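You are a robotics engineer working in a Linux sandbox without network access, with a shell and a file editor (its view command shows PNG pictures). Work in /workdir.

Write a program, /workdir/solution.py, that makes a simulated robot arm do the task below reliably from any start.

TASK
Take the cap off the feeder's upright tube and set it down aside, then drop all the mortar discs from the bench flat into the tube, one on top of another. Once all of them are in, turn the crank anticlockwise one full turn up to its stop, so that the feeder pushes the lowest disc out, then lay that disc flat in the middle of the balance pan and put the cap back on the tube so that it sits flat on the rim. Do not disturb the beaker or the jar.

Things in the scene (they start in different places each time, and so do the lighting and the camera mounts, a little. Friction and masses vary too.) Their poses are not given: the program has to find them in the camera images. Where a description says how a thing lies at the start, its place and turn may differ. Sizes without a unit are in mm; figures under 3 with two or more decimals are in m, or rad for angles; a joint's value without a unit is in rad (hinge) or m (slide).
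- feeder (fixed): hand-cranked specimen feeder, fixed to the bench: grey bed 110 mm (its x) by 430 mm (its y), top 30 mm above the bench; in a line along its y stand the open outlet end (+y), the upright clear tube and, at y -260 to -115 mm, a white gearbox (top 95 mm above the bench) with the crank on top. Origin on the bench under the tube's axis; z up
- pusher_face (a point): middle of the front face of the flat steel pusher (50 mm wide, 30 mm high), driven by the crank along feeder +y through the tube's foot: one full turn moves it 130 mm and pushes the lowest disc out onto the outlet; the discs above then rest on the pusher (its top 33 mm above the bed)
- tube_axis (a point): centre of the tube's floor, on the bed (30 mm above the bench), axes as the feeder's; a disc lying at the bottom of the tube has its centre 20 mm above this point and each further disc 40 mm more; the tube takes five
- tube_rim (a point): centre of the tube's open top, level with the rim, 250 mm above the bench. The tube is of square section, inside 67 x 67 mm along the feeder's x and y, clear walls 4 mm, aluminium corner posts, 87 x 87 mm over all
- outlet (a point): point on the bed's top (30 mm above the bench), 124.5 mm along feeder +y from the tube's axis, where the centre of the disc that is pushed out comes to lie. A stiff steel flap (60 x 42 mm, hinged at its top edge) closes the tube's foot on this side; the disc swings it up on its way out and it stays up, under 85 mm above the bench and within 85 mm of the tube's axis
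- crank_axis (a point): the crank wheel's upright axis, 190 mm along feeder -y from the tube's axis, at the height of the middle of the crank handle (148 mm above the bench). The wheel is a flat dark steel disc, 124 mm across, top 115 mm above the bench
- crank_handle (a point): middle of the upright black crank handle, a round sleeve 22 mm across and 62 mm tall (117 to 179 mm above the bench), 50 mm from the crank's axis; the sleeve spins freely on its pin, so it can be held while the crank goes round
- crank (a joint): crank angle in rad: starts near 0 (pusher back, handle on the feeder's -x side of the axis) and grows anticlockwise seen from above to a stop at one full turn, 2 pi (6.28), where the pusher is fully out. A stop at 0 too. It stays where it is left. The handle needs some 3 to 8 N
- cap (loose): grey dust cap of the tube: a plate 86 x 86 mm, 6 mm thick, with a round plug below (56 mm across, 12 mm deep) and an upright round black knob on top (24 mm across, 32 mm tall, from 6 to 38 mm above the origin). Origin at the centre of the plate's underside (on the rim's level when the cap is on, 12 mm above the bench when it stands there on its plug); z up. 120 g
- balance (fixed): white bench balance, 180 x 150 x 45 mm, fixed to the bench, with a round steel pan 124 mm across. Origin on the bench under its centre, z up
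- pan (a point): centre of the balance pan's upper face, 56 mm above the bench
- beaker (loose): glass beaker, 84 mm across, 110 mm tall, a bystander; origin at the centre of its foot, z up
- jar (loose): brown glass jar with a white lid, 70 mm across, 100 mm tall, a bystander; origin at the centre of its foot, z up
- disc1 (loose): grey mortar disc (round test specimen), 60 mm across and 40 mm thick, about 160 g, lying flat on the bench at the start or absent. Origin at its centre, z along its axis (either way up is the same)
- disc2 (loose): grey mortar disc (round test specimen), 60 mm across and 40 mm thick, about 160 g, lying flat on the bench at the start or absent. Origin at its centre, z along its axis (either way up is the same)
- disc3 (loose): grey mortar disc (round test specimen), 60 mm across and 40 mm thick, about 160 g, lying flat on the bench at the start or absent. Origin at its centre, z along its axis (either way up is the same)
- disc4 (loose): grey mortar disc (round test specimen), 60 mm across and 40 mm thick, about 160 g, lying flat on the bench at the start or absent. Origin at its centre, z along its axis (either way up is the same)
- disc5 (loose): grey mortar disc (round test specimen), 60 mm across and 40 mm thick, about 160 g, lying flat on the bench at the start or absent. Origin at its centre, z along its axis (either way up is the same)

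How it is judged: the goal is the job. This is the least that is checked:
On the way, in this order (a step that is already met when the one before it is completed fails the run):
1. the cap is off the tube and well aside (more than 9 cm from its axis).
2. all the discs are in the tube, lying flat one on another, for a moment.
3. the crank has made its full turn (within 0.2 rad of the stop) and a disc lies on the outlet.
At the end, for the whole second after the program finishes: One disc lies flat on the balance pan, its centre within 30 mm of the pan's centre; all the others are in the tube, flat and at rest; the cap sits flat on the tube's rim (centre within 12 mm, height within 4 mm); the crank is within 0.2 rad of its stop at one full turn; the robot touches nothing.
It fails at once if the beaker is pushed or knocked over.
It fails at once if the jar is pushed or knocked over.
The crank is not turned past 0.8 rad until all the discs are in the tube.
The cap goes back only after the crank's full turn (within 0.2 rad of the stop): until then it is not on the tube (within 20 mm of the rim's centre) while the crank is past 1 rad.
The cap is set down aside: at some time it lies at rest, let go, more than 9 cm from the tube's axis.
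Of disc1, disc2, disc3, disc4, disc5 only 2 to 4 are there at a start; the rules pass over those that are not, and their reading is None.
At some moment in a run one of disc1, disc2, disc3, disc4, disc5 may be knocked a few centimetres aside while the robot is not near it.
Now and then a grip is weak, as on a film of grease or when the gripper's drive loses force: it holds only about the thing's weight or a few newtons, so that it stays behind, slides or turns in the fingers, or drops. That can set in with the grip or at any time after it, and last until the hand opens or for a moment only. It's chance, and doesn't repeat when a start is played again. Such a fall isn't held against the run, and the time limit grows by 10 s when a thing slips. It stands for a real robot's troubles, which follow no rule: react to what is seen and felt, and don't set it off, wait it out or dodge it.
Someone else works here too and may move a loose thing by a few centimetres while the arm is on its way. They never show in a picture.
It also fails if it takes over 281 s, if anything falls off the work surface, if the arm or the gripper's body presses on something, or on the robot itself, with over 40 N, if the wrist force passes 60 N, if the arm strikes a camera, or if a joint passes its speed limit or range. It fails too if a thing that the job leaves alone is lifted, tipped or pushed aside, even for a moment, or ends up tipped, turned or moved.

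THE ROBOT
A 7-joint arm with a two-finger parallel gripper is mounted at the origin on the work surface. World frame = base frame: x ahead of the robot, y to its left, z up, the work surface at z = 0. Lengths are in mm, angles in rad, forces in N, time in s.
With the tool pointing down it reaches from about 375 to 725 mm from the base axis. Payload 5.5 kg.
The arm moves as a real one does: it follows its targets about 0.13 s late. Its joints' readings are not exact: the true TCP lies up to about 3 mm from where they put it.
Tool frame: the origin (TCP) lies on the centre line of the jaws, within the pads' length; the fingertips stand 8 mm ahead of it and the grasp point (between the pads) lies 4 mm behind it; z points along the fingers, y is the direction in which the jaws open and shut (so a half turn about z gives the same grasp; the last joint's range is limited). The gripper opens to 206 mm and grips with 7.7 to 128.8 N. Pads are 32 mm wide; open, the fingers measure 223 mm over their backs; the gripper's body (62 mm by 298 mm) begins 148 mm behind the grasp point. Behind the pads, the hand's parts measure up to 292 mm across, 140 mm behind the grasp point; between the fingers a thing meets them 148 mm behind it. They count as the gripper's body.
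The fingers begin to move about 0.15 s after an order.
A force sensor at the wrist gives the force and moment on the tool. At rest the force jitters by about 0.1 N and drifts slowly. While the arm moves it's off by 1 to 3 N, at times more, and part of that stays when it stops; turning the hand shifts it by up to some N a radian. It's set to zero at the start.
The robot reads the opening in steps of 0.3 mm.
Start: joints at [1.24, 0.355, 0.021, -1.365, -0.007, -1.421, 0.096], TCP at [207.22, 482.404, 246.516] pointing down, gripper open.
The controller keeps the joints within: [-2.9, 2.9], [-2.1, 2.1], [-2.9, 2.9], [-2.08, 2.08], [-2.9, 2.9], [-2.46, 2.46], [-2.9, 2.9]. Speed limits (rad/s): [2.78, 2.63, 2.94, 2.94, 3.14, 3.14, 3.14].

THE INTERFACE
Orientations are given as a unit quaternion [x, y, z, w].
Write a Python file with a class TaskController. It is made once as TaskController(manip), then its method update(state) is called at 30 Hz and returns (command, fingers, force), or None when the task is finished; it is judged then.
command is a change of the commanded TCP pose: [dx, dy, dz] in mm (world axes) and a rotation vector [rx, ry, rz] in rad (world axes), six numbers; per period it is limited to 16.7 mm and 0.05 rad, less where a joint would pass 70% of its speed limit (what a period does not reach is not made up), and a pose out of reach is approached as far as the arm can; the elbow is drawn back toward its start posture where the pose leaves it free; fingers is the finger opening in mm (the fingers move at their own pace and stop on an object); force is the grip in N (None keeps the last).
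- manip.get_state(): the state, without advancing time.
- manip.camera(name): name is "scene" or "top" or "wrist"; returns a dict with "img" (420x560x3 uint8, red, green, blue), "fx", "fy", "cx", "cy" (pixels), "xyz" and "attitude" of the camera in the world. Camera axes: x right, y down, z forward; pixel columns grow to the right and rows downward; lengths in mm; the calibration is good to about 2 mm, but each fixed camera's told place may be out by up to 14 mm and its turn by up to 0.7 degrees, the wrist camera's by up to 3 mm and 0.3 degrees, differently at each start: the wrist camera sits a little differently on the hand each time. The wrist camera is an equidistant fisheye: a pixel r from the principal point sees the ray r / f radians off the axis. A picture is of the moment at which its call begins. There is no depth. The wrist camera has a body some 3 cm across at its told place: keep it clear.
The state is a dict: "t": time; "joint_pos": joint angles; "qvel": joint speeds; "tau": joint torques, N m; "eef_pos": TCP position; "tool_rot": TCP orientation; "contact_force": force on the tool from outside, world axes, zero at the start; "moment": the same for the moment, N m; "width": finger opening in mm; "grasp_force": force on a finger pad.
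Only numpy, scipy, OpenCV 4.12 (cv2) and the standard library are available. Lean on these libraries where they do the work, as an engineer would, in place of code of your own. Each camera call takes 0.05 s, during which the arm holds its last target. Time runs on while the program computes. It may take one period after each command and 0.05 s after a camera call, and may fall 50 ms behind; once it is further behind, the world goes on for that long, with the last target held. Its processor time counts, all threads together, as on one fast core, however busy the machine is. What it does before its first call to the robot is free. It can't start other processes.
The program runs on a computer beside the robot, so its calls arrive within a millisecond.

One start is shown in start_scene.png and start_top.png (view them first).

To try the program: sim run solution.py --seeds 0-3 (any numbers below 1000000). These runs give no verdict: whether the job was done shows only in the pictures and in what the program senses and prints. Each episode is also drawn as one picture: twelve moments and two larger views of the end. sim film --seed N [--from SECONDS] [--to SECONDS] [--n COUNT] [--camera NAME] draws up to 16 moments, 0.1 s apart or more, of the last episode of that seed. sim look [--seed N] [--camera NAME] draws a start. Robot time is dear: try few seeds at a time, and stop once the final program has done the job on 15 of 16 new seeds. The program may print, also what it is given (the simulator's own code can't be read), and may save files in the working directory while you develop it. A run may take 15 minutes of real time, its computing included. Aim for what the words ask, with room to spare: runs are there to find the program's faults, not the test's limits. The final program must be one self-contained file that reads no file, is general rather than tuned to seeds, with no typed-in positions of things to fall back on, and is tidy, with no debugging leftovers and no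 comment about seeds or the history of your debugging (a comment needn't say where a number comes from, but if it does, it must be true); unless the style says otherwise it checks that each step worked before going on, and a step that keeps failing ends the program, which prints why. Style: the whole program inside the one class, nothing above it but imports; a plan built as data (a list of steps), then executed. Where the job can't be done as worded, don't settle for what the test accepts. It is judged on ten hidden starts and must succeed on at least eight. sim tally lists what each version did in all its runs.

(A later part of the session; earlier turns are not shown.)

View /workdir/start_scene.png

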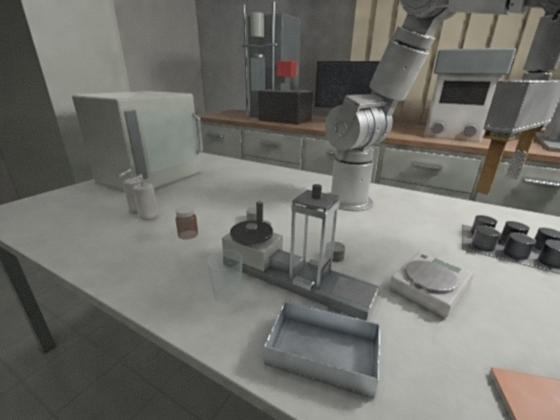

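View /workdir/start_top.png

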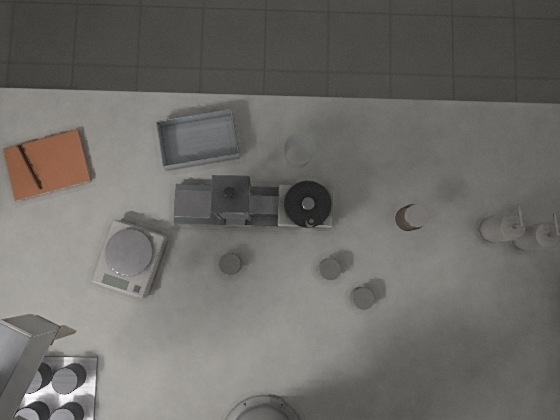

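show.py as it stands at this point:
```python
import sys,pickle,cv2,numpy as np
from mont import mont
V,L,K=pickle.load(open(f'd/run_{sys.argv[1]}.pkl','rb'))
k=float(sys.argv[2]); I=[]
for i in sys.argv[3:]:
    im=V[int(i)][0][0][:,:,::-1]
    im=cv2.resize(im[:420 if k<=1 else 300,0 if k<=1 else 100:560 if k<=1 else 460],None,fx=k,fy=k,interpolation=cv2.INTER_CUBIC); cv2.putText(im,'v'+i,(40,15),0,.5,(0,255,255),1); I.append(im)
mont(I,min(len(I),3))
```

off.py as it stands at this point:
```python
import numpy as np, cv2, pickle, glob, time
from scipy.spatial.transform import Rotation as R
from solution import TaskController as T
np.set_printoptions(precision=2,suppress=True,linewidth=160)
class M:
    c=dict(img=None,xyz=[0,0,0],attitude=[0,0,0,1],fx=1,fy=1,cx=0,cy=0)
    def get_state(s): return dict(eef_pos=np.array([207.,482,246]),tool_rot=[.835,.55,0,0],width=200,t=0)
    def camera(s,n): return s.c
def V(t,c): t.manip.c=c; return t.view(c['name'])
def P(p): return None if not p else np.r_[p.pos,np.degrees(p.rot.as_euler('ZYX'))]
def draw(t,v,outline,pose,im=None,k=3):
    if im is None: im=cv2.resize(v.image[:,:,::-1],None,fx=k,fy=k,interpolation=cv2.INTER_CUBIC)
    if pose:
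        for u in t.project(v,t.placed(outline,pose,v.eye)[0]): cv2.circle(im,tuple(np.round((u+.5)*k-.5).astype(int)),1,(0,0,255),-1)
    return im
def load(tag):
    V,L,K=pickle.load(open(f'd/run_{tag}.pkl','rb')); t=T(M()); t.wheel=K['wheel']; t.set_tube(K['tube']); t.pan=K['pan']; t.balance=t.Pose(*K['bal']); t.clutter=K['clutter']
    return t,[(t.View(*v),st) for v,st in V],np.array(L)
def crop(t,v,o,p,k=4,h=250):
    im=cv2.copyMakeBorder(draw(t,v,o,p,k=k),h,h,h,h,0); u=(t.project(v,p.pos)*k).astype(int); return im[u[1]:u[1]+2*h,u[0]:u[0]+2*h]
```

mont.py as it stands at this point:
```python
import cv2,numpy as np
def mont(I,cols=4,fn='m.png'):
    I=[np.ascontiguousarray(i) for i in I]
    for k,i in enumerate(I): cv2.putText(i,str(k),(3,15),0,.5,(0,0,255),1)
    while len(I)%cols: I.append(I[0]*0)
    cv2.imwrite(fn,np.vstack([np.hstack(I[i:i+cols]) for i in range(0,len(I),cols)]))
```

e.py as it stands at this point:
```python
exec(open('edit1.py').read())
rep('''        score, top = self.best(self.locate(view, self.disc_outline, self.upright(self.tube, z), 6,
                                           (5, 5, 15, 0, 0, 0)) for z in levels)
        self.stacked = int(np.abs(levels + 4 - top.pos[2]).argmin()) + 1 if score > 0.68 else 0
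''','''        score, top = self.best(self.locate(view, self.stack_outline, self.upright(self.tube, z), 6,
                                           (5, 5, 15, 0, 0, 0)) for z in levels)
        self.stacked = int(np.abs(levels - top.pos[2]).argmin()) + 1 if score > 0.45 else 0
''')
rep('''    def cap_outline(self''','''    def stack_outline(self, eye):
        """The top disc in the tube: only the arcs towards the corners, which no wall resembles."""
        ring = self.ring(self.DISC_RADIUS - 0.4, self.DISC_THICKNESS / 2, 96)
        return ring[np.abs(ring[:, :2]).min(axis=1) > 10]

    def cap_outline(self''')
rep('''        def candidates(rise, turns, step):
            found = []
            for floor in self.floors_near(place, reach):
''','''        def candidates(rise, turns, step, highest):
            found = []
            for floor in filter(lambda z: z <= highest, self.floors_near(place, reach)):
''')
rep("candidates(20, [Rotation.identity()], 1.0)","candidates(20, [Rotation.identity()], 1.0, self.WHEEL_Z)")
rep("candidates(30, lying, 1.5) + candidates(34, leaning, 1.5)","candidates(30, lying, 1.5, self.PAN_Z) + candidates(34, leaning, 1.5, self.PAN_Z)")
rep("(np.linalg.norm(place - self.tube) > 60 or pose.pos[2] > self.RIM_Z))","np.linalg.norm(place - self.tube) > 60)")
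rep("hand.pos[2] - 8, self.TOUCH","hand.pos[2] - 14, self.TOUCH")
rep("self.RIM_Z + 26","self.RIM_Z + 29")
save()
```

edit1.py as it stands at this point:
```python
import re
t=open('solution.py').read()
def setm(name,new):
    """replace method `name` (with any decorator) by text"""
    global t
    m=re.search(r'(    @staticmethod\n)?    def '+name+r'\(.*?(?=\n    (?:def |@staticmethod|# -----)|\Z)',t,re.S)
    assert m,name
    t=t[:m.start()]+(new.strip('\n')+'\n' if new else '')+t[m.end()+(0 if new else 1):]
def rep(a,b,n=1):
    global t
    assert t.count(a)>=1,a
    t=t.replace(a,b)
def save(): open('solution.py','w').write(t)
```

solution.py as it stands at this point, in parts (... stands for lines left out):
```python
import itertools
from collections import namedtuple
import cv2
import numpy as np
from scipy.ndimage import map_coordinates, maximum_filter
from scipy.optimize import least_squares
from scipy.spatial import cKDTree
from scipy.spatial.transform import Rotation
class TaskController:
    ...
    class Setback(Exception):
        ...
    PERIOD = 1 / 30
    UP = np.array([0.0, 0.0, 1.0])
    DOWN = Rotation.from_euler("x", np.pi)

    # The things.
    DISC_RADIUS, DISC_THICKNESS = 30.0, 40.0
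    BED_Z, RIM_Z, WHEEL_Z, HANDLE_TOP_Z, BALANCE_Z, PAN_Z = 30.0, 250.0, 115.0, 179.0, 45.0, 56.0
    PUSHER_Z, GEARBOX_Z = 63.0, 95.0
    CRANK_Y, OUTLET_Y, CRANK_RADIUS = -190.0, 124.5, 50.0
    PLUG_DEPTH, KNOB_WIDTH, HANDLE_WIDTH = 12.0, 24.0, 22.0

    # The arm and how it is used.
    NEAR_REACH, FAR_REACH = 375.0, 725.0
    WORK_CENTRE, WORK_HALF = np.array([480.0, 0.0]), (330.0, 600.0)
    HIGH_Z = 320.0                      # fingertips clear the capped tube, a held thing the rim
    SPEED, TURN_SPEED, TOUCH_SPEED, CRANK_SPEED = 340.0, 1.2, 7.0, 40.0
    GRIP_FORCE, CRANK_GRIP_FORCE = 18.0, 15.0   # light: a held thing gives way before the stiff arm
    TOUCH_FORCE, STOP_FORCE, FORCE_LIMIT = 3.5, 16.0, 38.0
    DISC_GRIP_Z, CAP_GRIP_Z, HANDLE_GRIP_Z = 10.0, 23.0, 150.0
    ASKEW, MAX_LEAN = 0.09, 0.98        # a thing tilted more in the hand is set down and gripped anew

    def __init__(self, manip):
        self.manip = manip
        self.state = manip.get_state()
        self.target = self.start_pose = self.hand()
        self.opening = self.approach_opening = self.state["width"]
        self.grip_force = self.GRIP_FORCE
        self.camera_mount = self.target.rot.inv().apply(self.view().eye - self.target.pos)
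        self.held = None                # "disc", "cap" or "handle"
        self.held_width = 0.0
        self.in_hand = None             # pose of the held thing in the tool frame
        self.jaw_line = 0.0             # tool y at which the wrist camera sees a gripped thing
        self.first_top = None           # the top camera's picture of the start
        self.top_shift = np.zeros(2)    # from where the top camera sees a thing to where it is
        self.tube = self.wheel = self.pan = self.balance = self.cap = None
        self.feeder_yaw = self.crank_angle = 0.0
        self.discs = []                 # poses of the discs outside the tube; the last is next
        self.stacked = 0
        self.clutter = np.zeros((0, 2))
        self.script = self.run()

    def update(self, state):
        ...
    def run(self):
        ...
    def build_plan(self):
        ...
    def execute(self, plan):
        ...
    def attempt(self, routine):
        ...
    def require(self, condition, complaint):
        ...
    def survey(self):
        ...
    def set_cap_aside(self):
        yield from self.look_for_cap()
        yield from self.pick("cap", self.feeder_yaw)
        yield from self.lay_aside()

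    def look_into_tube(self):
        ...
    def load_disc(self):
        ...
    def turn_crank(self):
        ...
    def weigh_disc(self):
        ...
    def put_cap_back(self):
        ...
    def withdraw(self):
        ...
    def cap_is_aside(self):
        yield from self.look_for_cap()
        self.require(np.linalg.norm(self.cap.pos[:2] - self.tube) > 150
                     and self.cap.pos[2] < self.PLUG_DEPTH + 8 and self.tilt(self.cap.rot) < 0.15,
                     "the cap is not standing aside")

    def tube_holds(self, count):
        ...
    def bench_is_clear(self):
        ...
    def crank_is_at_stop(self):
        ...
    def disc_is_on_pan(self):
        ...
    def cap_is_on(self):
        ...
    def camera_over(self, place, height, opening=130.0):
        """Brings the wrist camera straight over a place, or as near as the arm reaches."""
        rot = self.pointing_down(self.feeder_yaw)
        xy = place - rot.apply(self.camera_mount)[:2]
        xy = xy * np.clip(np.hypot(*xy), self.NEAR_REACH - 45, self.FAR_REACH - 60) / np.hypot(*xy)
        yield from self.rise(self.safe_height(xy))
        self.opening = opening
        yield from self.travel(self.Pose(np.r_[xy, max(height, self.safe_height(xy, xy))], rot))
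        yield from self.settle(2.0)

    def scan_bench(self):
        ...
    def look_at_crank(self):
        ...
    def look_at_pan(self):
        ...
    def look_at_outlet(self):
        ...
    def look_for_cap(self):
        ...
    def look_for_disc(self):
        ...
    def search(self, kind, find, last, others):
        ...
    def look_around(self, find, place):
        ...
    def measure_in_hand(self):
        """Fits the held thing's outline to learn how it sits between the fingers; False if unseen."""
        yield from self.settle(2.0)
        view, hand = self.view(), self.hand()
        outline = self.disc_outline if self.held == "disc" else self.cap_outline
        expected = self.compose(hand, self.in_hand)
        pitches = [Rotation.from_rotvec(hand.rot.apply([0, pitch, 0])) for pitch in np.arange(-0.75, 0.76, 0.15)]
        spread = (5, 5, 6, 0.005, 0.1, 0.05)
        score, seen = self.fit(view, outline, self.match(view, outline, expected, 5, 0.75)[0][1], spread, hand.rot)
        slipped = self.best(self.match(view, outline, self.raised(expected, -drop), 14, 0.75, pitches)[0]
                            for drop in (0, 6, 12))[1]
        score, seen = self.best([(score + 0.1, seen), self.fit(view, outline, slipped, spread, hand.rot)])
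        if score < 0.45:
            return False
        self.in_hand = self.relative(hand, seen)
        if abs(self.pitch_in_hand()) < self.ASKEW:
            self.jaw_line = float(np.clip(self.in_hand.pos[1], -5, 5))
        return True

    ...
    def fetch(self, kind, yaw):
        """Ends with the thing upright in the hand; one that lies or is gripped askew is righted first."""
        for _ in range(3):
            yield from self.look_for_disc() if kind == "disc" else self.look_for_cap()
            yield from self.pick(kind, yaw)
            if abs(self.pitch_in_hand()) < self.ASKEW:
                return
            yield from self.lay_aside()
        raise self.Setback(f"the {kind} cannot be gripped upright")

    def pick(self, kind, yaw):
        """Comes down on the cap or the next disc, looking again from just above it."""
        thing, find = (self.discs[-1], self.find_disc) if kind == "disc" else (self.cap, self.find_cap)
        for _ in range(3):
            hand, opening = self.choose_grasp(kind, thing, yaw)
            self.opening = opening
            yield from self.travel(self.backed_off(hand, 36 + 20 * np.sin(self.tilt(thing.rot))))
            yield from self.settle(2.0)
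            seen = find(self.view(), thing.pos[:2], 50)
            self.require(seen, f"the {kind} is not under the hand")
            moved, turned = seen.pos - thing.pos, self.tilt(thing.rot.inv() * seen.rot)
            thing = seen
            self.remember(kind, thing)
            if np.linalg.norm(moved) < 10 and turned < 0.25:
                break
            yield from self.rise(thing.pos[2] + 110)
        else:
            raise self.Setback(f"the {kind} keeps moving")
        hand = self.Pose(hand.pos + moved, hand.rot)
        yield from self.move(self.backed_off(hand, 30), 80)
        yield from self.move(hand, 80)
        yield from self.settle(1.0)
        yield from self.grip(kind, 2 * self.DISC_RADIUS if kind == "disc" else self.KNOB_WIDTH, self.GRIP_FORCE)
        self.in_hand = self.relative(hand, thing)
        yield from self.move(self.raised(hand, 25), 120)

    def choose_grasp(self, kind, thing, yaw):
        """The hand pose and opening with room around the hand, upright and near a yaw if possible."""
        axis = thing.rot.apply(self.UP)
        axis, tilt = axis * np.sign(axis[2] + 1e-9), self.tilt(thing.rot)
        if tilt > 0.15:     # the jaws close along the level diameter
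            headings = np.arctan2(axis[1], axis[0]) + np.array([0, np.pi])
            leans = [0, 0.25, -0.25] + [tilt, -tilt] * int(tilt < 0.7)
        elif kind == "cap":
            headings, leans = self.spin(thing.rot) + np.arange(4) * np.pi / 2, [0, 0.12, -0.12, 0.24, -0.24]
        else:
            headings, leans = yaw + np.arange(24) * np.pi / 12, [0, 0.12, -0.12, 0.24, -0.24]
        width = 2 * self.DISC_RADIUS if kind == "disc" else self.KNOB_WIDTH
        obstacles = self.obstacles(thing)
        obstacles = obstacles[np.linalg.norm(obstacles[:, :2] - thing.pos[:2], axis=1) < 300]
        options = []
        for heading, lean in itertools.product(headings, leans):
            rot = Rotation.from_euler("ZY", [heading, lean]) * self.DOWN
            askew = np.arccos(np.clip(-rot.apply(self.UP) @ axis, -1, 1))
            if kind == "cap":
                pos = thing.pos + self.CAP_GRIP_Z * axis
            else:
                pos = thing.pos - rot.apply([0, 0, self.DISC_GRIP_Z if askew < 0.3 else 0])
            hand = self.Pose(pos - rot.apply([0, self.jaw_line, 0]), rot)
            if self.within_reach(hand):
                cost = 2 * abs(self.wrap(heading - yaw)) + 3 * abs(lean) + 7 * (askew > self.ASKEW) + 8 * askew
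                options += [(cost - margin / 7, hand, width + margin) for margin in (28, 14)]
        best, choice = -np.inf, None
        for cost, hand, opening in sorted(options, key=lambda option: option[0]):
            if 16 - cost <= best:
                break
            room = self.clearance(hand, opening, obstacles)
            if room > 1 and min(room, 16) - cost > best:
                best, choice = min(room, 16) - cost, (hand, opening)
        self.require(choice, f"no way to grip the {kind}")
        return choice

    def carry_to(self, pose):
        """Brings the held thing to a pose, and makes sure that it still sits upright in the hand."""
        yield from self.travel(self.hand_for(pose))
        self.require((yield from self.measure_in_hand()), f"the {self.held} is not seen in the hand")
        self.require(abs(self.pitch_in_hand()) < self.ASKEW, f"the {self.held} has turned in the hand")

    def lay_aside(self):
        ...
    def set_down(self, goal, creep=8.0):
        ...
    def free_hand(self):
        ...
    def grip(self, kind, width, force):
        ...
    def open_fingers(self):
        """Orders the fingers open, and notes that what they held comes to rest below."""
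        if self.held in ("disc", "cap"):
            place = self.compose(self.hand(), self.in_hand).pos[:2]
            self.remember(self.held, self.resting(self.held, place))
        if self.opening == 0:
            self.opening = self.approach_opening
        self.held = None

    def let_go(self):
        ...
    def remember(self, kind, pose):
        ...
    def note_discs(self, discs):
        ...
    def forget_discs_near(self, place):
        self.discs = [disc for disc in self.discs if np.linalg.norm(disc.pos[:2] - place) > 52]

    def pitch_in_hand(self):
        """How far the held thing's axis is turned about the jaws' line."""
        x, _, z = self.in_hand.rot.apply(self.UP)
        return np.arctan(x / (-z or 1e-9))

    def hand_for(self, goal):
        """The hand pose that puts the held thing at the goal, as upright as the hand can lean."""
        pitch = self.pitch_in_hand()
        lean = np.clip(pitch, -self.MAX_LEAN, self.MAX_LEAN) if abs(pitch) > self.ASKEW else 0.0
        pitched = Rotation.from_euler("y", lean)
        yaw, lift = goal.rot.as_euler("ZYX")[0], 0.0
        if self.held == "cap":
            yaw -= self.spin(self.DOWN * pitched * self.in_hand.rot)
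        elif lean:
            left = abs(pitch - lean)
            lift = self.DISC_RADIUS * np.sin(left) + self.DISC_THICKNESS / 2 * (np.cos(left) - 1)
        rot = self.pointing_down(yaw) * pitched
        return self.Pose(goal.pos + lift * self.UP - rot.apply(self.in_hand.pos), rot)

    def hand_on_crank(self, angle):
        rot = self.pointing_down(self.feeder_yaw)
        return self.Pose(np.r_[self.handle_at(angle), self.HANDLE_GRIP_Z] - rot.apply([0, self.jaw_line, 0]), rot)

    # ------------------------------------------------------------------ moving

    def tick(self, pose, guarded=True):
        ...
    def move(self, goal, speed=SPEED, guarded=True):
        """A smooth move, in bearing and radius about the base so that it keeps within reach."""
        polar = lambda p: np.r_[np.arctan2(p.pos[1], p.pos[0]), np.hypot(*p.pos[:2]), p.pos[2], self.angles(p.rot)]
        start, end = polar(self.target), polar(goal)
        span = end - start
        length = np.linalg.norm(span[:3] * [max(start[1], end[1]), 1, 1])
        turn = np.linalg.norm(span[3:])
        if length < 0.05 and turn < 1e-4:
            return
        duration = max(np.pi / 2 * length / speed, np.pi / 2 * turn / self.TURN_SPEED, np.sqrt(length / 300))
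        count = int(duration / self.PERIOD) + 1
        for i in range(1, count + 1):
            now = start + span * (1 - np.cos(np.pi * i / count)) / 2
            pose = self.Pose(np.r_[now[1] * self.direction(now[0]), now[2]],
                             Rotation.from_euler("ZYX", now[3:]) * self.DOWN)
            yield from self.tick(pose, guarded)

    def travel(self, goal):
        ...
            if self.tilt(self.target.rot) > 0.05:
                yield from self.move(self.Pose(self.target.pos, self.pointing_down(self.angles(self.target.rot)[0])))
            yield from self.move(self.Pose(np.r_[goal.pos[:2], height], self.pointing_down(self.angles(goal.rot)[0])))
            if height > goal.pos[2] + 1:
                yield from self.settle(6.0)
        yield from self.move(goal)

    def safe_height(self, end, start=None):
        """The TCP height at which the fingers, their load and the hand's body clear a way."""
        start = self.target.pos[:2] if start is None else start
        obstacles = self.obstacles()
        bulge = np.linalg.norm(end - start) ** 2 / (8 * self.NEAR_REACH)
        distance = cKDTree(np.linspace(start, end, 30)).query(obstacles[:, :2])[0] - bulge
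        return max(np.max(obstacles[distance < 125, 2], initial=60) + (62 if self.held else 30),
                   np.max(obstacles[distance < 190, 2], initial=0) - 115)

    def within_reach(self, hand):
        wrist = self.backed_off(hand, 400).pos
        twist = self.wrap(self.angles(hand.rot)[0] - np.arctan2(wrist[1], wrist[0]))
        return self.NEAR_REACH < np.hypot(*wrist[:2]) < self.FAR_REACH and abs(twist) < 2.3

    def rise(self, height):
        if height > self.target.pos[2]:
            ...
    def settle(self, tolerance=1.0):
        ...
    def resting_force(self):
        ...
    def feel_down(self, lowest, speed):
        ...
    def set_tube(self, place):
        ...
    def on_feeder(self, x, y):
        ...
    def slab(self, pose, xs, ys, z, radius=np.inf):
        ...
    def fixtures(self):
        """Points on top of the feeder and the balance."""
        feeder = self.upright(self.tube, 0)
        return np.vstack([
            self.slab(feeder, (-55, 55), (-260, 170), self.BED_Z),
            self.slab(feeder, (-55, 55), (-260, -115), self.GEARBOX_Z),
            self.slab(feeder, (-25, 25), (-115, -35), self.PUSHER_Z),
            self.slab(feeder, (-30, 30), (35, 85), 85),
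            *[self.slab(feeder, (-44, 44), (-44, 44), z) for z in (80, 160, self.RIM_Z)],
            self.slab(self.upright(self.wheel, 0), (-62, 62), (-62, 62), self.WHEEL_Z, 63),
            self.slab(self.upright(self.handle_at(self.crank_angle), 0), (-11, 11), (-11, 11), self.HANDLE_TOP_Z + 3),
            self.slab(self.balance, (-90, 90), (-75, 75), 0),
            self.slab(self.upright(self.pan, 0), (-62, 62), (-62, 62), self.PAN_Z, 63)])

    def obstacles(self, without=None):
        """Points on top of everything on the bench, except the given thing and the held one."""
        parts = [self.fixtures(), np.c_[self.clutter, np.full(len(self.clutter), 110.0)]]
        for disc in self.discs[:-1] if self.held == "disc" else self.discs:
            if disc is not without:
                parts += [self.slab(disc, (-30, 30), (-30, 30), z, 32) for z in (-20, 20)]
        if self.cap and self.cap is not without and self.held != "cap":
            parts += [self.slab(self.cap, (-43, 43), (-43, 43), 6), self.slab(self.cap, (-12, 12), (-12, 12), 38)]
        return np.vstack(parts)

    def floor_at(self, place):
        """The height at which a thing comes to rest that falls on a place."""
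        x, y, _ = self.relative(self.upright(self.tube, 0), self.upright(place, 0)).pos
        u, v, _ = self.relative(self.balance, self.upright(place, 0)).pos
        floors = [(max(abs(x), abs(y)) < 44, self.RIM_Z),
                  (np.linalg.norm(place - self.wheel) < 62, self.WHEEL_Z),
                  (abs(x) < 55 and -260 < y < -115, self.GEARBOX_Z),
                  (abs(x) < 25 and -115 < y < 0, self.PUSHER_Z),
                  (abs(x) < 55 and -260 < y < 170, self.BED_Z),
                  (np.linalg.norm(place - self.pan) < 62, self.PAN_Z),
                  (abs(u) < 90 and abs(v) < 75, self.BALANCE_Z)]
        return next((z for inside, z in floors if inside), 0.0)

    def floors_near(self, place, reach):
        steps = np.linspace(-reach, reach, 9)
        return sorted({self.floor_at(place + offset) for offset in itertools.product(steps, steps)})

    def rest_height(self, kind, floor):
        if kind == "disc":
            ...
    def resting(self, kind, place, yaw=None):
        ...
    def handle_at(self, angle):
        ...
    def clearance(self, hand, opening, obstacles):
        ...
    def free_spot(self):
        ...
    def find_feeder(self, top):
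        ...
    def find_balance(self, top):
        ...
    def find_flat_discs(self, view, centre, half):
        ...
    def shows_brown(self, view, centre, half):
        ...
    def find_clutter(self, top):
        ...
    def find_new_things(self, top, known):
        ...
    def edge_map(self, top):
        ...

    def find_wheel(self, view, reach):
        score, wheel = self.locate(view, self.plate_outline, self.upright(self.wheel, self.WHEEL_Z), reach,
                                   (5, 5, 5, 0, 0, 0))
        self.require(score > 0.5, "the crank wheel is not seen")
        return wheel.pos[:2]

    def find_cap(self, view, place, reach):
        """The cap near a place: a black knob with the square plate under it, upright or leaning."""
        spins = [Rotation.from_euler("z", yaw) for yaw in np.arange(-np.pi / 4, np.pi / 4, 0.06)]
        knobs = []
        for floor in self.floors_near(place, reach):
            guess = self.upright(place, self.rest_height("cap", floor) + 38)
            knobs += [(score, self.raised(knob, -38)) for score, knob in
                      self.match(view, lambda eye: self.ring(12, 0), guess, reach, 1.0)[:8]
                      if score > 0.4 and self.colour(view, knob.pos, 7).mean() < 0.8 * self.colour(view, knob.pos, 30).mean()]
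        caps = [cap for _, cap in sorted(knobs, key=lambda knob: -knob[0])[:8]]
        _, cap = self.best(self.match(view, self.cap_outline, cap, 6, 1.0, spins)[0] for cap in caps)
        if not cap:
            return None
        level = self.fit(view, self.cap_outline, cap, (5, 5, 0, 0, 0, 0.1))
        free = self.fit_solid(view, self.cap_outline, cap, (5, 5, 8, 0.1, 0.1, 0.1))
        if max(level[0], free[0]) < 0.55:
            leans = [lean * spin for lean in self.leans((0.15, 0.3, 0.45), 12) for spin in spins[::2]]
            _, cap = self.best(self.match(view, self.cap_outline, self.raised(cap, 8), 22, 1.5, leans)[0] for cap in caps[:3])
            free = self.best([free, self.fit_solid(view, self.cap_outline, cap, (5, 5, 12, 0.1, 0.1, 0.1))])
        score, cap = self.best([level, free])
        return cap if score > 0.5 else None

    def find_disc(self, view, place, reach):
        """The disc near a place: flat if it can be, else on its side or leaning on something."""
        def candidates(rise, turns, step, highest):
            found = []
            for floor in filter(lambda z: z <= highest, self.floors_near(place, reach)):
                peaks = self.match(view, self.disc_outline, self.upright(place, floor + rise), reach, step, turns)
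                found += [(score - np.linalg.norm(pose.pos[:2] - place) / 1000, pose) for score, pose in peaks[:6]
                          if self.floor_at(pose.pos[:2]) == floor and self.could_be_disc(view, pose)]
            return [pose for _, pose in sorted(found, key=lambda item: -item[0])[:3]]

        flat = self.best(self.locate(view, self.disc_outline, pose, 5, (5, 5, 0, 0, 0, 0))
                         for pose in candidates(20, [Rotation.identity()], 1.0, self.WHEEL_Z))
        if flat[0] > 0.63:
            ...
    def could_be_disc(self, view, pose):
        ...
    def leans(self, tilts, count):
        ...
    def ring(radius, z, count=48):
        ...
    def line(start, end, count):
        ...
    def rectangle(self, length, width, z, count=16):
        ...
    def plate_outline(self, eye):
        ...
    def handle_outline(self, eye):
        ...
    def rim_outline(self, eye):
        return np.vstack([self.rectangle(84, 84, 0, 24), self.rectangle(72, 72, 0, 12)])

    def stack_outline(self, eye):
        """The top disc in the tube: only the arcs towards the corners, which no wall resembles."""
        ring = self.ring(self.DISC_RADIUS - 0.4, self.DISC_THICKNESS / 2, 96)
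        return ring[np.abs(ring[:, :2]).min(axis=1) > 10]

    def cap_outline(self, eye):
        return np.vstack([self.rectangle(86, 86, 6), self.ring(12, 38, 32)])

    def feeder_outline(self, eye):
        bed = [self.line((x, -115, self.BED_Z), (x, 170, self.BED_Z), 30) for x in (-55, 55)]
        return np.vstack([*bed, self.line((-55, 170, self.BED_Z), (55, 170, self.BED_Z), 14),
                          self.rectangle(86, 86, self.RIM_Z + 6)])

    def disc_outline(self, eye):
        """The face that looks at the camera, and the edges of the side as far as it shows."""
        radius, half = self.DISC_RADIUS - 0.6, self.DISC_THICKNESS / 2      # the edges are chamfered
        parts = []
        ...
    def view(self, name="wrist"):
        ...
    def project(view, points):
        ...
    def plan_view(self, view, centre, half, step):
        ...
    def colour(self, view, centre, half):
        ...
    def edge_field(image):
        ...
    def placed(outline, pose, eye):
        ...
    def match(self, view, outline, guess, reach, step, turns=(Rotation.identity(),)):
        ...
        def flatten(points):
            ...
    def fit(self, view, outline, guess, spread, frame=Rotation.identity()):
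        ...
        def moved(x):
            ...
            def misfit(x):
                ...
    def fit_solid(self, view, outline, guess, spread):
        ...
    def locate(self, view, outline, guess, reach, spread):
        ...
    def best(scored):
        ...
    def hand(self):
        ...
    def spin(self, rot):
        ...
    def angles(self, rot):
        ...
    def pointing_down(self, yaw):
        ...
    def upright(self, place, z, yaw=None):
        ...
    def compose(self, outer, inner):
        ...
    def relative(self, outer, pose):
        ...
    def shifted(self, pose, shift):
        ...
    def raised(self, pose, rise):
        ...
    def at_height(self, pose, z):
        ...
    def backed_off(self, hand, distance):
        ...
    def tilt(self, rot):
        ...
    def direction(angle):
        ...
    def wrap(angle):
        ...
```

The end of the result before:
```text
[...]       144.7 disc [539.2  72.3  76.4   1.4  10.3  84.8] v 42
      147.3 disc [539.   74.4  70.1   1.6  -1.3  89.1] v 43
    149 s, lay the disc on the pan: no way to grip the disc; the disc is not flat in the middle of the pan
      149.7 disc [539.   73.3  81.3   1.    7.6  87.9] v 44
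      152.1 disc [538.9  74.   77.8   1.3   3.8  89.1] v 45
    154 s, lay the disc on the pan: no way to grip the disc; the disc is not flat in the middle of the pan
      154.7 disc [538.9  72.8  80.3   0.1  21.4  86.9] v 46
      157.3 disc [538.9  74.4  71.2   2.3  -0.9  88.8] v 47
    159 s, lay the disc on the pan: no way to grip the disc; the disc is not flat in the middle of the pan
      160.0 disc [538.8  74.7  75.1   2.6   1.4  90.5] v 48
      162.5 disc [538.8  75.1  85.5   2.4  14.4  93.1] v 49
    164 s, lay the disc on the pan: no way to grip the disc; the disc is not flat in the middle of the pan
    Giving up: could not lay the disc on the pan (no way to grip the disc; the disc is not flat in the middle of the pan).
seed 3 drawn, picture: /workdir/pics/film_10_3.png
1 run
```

```bash
cd /workdir; python3 show.py 67c1 1 39 40 41 12 26 7
```

View /workdir/m.png

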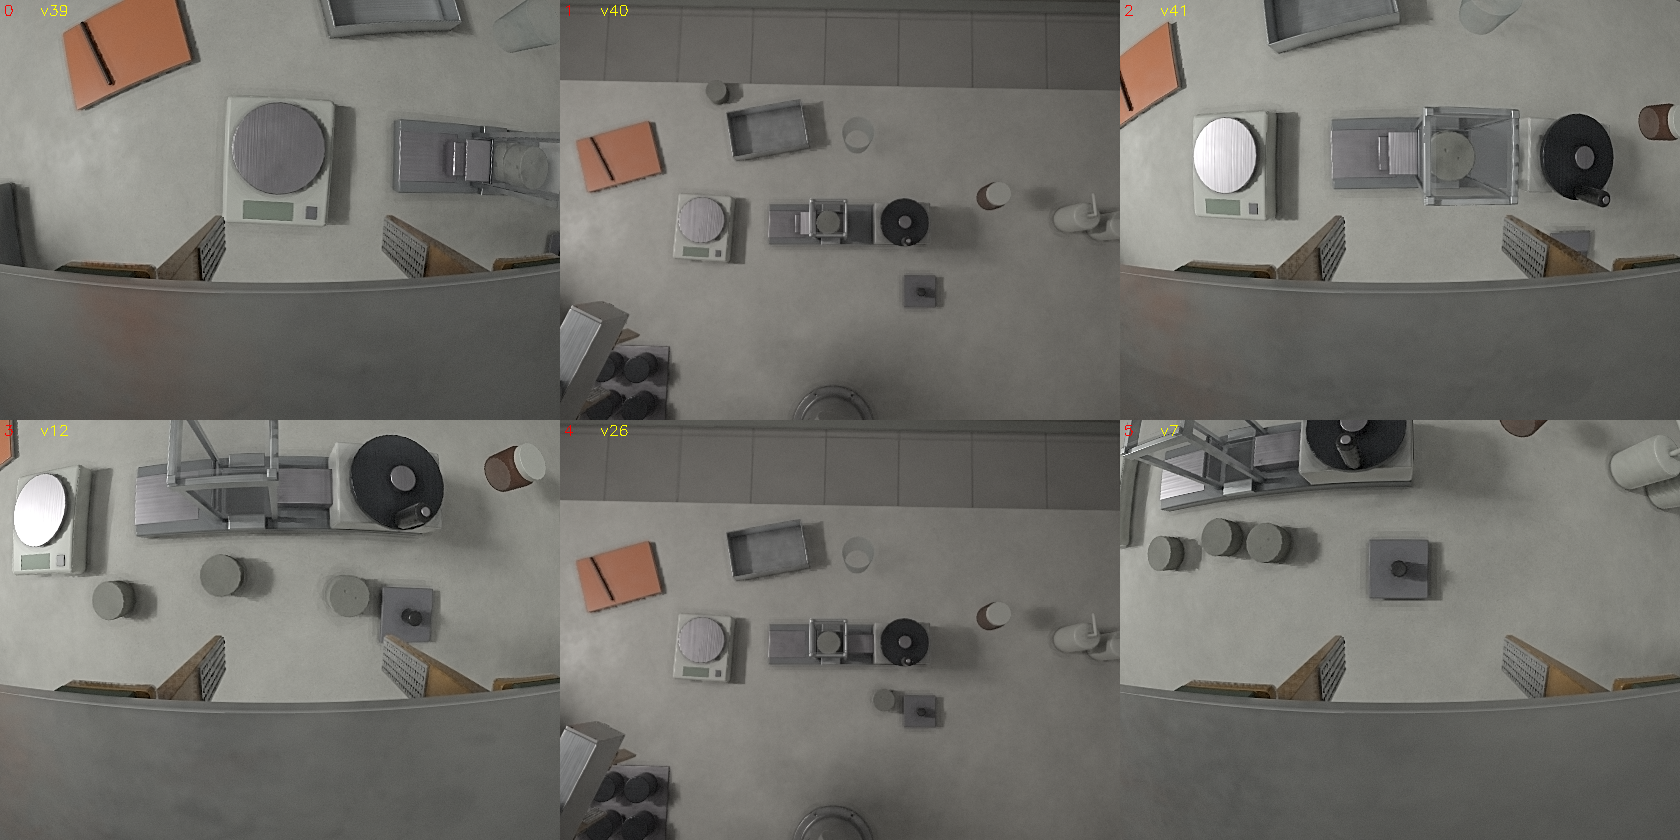

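```bash
cd /workdir; cat > e.py <<'EOF'
exec(open('edit1.py').read())
rep('''        score, top = self.best(self.locate(view, self.stack_outline, self.upright(self.tube, z), 6,
                                           (5, 5, 15, 0, 0, 0)) for z in levels)
        self.stacked = int(np.abs(levels - top.pos[2]).argmin()) + 1 if score > 0.45 else 0
''','''        fits = [self.locate(view, self.stack_outline, self.upright(self.tube, z), 6, (5, 5, 15, 0, 0, 0))
                for z in levels]
        counts = [(score, int(np.abs(levels - top.pos[2]).argmin()) + 1) for score, top in fits]
        # A disc that lay on top and no longer shows clearly has been covered by the next.
        _, count = self.best((score, count) for score, count in counts
                             if (score > 0.6 and count >= self.stacked) or 0 < self.stacked < count <= self.let_in)
        self.require((count or 0) <= self.let_in, "a disc is stuck in the tube")
        self.stacked = count or self.stacked
''')
rep("        self.stacked = 0\n","        self.let_in = self.stacked = 0  # discs let go over the tube, and seen to lie in it\n")
rep('''            self.remember(self.held, self.resting(self.held, place))
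''','''            self.remember(self.held, self.resting(self.held, place))
            self.let_in += self.held == "disc" and np.linalg.norm(place - self.tube) < 80
''')
setm('pick','''
    def pick(self, kind, yaw):
        """Comes down on the cap or the next disc, looking again from just above it, and grips it."""
        thing, find = (self.discs[-1], self.find_disc) if kind == "disc" else (self.cap, self.find_cap)
        for _ in range(3):
            hand, width, opening = self.choose_grasp(kind, thing, yaw)
            self.opening = opening
            yield from self.travel(self.raised(hand, 36 + 25 * np.sin(self.tilt(thing.rot))))
            yield from self.settle(2.0)
            seen = find(self.view(), thing.pos[:2], 50)
            self.require(seen, f"the {kind} is not under the hand")
            moved, turned = seen.pos - thing.pos, self.tilt(thing.rot.inv() * seen.rot)
            thing = seen
            self.remember(kind, thing)
            if np.linalg.norm(moved) < 10 and turned < 0.25:
                break
            yield from self.rise(thing.pos[2] + 110)
        else:
            raise self.Setback(f"the {kind} keeps moving")
        hand = self.Pose(hand.pos + moved, hand.rot)
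        yield from self.move(self.raised(hand, 30), 80)
        if self.tilt(thing.rot) > 0.01:     # its height is only as good as its size in the picture
            yield from self.feel_down(hand.pos[2], 10)
        else:
            yield from self.move(hand, 80)
        yield from self.settle(1.5)
        yield from self.grip(kind, width, self.GRIP_FORCE)
        self.in_hand = self.relative(self.hand(), thing)
''')
setm('choose_grasp','''
    def choose_grasp(self, kind, thing, yaw):
        """(hand pose, width gripped, opening) with room around the hand, preferably near a yaw."""
        axis, tilt = thing.rot.apply(self.UP), self.tilt(thing.rot)
        if kind == "disc":
            axis, width = np.copysign(1, axis[2]) * axis, 2 * self.DISC_RADIUS
        else:
            width = self.KNOB_WIDTH if axis[2] > 0.5 else self.PLATE_WIDTH
        if tilt > 0.15:     # the jaws close along a level line
            headings = np.arctan2(axis[1], axis[0]) + np.array([0, np.pi])
            leans = [0, 0.25, -0.25, 0.5, -0.5] + [tilt, -tilt] * int(tilt < 0.7)
        else:
            headings = (yaw + np.arange(24) * np.pi / 12 if kind == "disc"
                        else self.spin(thing.rot) + np.arange(4) * np.pi / 2)
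            leans = [0, 0.12, -0.12, 0.24, -0.24]
        options = []
        for heading, lean in itertools.product(headings, leans):
            rot = Rotation.from_euler("ZY", [heading, lean]) * self.DOWN
            askew = np.arccos(np.clip(-rot.apply(self.UP) @ axis, -1, 1))
            if width == self.KNOB_WIDTH:
                pos = thing.pos + self.CAP_GRIP_Z * axis
            else:
                pos = thing.pos - rot.apply([0, 0, self.DISC_GRIP_Z if askew < 0.3 else 0])
            hand = self.Pose(pos - rot.apply([0, self.jaw_line, 0]), rot)
            if self.within_reach(hand):
                cost = 2 * abs(self.wrap(heading - yaw)) + 3 * abs(lean) + 7 * (askew > self.ASKEW) + 8 * askew
                options += [(cost - margin / 7, hand, width + margin) for margin in (28, 14)]
        obstacles = self.obstacles(thing)
        best, choice = -np.inf, None
        for cost, hand, opening in sorted(options, key=lambda option: option[0]):
            if self.AMPLE_ROOM - cost <= best:
                break
            room = min(self.clearance(hand, opening, obstacles), self.AMPLE_ROOM)
            if room > 1 and room - cost > best:
                best, choice = room - cost, (hand, width, opening)
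        self.require(choice, f"no way to grip the {kind}")
        return choice
''')
rep("PLUG_DEPTH, KNOB_WIDTH, HANDLE_WIDTH = 12.0, 24.0, 22.0","PLUG_DEPTH, KNOB_WIDTH, PLATE_WIDTH, HANDLE_WIDTH = 12.0, 24.0, 86.0, 22.0")
rep("    ASKEW, MAX_LEAN","    AMPLE_ROOM = 16.0\n    ASKEW, MAX_LEAN")
rep("return np.arctan(x / (-z or 1e-9))","return np.arctan2(x, -z) if self.held == \"cap\" or z < 0 else np.arctan2(-x, z)")
setm('hand_for','''
    def hand_for(self, goal):
        """The hand pose that puts the held thing at the goal, as upright as the hand can lean."""
        pitch = self.pitch_in_hand()
        lean = np.clip(pitch, -self.MAX_LEAN, self.MAX_LEAN) if abs(pitch) > self.ASKEW else 0.0
        yaw, left = goal.rot.as_euler("ZYX")[0], abs(pitch - lean) if lean else 0.0
        if self.held == "cap":
            yaw -= 0 if lean else self.spin(self.DOWN * self.in_hand.rot)
            edges = [(28, self.PLUG_DEPTH), (self.PLATE_WIDTH / 2, 0)]
        else:
            edges = [(self.DISC_RADIUS, self.DISC_THICKNESS / 2)]
        lift = max(radius * np.sin(left) + depth * np.cos(left) for radius, depth in edges) - edges[0][1]
        rot = self.pointing_down(yaw) * Rotation.from_euler("y", lean)
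        return self.Pose(goal.pos + lift * self.UP - rot.apply(self.in_hand.pos), rot)
''')
setm('safe_height','''
    def safe_height(self, end, start=None):
        """The TCP height at which the fingers, their load and the hand's body clear a way."""
        ends = [self.polar(xy) for xy in (self.target.pos[:2] if start is None else start, end)]
        way = [radius * self.direction(bearing) for bearing, radius in np.linspace(*ends, 40)]
        obstacles = self.obstacles()
        distance = cKDTree(way).query(obstacles[:, :2])[0]
        beside, below = {"disc": (65, 62), "cap": (90, 62)}.get(self.held, (125, 30))
        return max(np.max(obstacles[distance < beside, 2], initial=50) + below,
                   np.max(obstacles[distance < 190, 2], initial=0) - 110)
''')
rep('''        polar = lambda p: np.r_[np.arctan2(p.pos[1], p.pos[0]), np.hypot(*p.pos[:2]), p.pos[2], self.angles(p.rot)]
        start, end = polar(self.target), polar(goal)
''','''        start, end = (np.r_[self.polar(pose.pos[:2]), pose.pos[2], self.angles(pose.rot)] for pose in (self.target, goal))
''')
rep('''    @staticmethod
    def wrap(''','''    @staticmethod
    def polar(place):
        return np.array([np.arctan2(place[1], place[0]), np.hypot(*place)])

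    @staticmethod
    def wrap(''')
rep("self.slab(feeder, (-30, 30), (35, 85), 85),","self.slab(feeder, (-30, 30), (35, self.flap_reach()), self.FLAP_Z),")
rep('''                  (abs(x) < 55 and -260 < y < 170, self.BED_Z),''','''                  (abs(x) < 30 and 0 < y < self.flap_reach() + 15, self.FLAP_Z),
                  (abs(x) < 55 and -260 < y < 170, self.BED_Z),''')
rep('''    def floors_near(''','''    def flap_reach(self):
        """How far along the feeder the flap stands out: it swings up once the crank is turned."""
        return 85.0 if self.crank_angle > 1 else 44.0

    def floors_near(''')
rep("PUSHER_Z, GEARBOX_Z = 63.0, 95.0","PUSHER_Z, FLAP_Z, GEARBOX_Z = 63.0, 85.0, 95.0")
setm('find_cap','''
    def find_cap(self, view, place, reach):
        """The cap near a place: level if it can be, else leaning, or overturned on its knob."""
        spins = [Rotation.from_euler("z", yaw) for yaw in np.arange(-np.pi / 4, np.pi / 4, 0.06)]
        knobs = []
        for floor in self.floors_near(place, reach):
            guess = self.upright(place, self.rest_height("cap", floor) + 38)
            knobs += [(score + 0.1 * (self.floor_at(knob.pos[:2]) == floor), self.raised(knob, -38)) for score, knob in
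                      self.match(view, lambda eye: self.ring(12, 0), guess, reach, 1.0)[:8]
                      if score > 0.4 and self.colour(view, knob.pos, 7).mean() < 0.8 * self.colour(view, knob.pos, 30).mean()]
        guesses = [cap for _, cap in sorted(knobs, key=lambda knob: -knob[0])[:8]]
        fits = []
        if guesses:
            _, cap = self.best(self.match(view, self.cap_outline, guess, 6, 1.0, spins)[0] for guess in guesses)
            level = self.fit(view, self.cap_outline, cap, (5, 5, 0, 0, 0, 0.1))
            free = self.fit_solid(view, self.cap_outline, cap, (5, 5, 8, 0.1, 0.1, 0.1))
            if max(level[0], free[0]) > 0.55:
                tilted = free[0] > level[0] and self.tilt(free[1].rot) > 0.07
                return free[1] if tilted else level[1]
            leaning = [lean * spin for lean in self.leans((0.15, 0.3, 0.45), 12) for spin in spins[::2]]
            _, cap = self.best(self.match(view, self.cap_outline, self.raised(guess, 8), 22, 1.5, leaning)[0]
                               for guess in guesses[:2])
            fits.append(self.fit_solid(view, self.cap_outline, cap, (5, 5, 12, 0.1, 0.1, 0.1)))
        overturned = [Rotation.from_euler("ZY", [yaw, 2.34]) for yaw in np.arange(0, 2 * np.pi, 0.1)]
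        for _, cap in self.match(view, self.cap_outline, self.upright(place, 35, 0), reach, 1.5, overturned)[:2]:
            _, cap = self.match(view, self.cap_outline, cap._replace(rot=Rotation.identity()), 6, 1.0, overturned)[0]
            fits.append(self.fit_solid(view, self.cap_outline, cap, (5, 5, 3, 0.05, 0.05, 0.1)))
        score, cap = self.best(fits)
        return cap if score > 0.48 else None
''')
setm('cap_outline','''
    def cap_outline(self, eye):
        """The plate with the knob's top or, from below, with the plug's end."""
        if eye[2] > 0:
            return np.vstack([self.rectangle(self.PLATE_WIDTH, self.PLATE_WIDTH, 6), self.ring(12, 38, 32)])
        return np.vstack([self.rectangle(self.PLATE_WIDTH, self.PLATE_WIDTH, 0), self.ring(28, -self.PLUG_DEPTH, 40)])
''')
rep('''        yield from self.look_for_cap()
        yield from self.pick("cap", self.feeder_yaw)
        yield from self.lay_aside()
''','''        yield from self.look_for_cap()
        yield from self.pick("cap", self.feeder_yaw)
        yield from self.lay_aside()
''')
rep('''        self.require(np.linalg.norm(self.cap.pos[:2] - self.tube) > 150
                     and self.cap.pos[2] < self.PLUG_DEPTH + 8 and self.tilt(self.cap.rot) < 0.15,''','''        self.require(np.linalg.norm(self.cap.pos[:2] - self.tube) > 150
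                     and self.cap.pos[2] < self.PLUG_DEPTH + 8 and self.cap.rot.apply(self.UP)[2] > 0.98,''')
rep('''            if abs(self.pitch_in_hand()) < self.ASKEW:
                return
''','''            if abs(self.pitch_in_hand()) < self.ASKEW:
                return
''')
rep("parts += [self.slab(self.cap, (-43, 43), (-43, 43), 6), self.slab(self.cap, (-12, 12), (-12, 12), 38)]","parts += [self.slab(self.cap, (-half, half), (-half, half), z) for half, z in ((43, 6), (12, 38), (22, -12))]")
save()
EOF
python3 e.py; cat > t7.py <<'E'
from off import *
from mont import mont
t,VV,L=load('2c7b'); I=[]
f=t.fit_solid
def g(*a):
    r=f(*a); print('    fit %.2f'%r[0],P(r[1])); return r
t.fit_solid=g
for i,p in ((6,(330,330)),(8,(320,200)),(9,(590,-6))):
    t0=time.process_time(); c=t.find_cap(VV[i][0],np.array(p,float),110); print(P(c),time.process_time()-t0)
    if c: I.append(crop(t,VV[i][0],t.cap_outline,c)); t.cap=c; print([P(x) if isinstance(x,tuple) else x for x in t.choose_grasp('cap',c,0)])
t,VV,L=load('67c1')
print(P(t.find_cap(VV[7][0],np.array([363,-227.]),110))); t.cap=t.upright([363,-227.],12); t.crank_angle=6.3
print(P(t.find_disc(VV[41][0],np.array([539,75.]),110)))
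mont(I,2)
E
python3 t7.py
```

View /workdir/m.png

```text
    fit -0.07 [422.08 360.51   7.28  25.3   -2.7   -4.66]
    fit 0.12 [428.72 419.81  78.37 -13.41 -27.77   7.47]
    fit -0.02 [436.34 348.01  33.51  85.36  46.45 176.77]
    fit 0.09 [ 417.94  432.01   33.53    0.02   47.64 -178.13]
None 3.7918338520000003
    fit 0.02 [325.3  213.77   9.34 -46.21   0.66  -0.64]
    fit 0.03 [336.44 195.14  31.5   37.53   1.1  -31.94]
    fit 0.49 [ 321.96  178.14   26.33 -154.84   46.35  179.86]
    fit 0.50 [ 321.92  178.16   26.11 -154.79   46.31  179.85]
[ 321.92  178.16   26.11 -154.79   46.31  179.85] 3.4910181420000006
[array([321.92, 178.16,  26.11,  25.42,  28.65, 180.  ]), 86.0, 114.0]
    fit 0.06 [556.59 -76.36  96.57  -4.31  -1.44   1.88]
    fit 0.23 [599.43 -84.64  42.79  -5.26  -7.17   6.38]
    fit 0.19 [ 597.16    2.26   33.78   82.27   42.53 -178.82]
    fit 0.15 [ 596.23   -2.12   37.74   -7.39   45.94 -177.02]
None 4.0252003510000005
[ 362.66 -226.16   12.      1.16    0.      0.  ]
None
```

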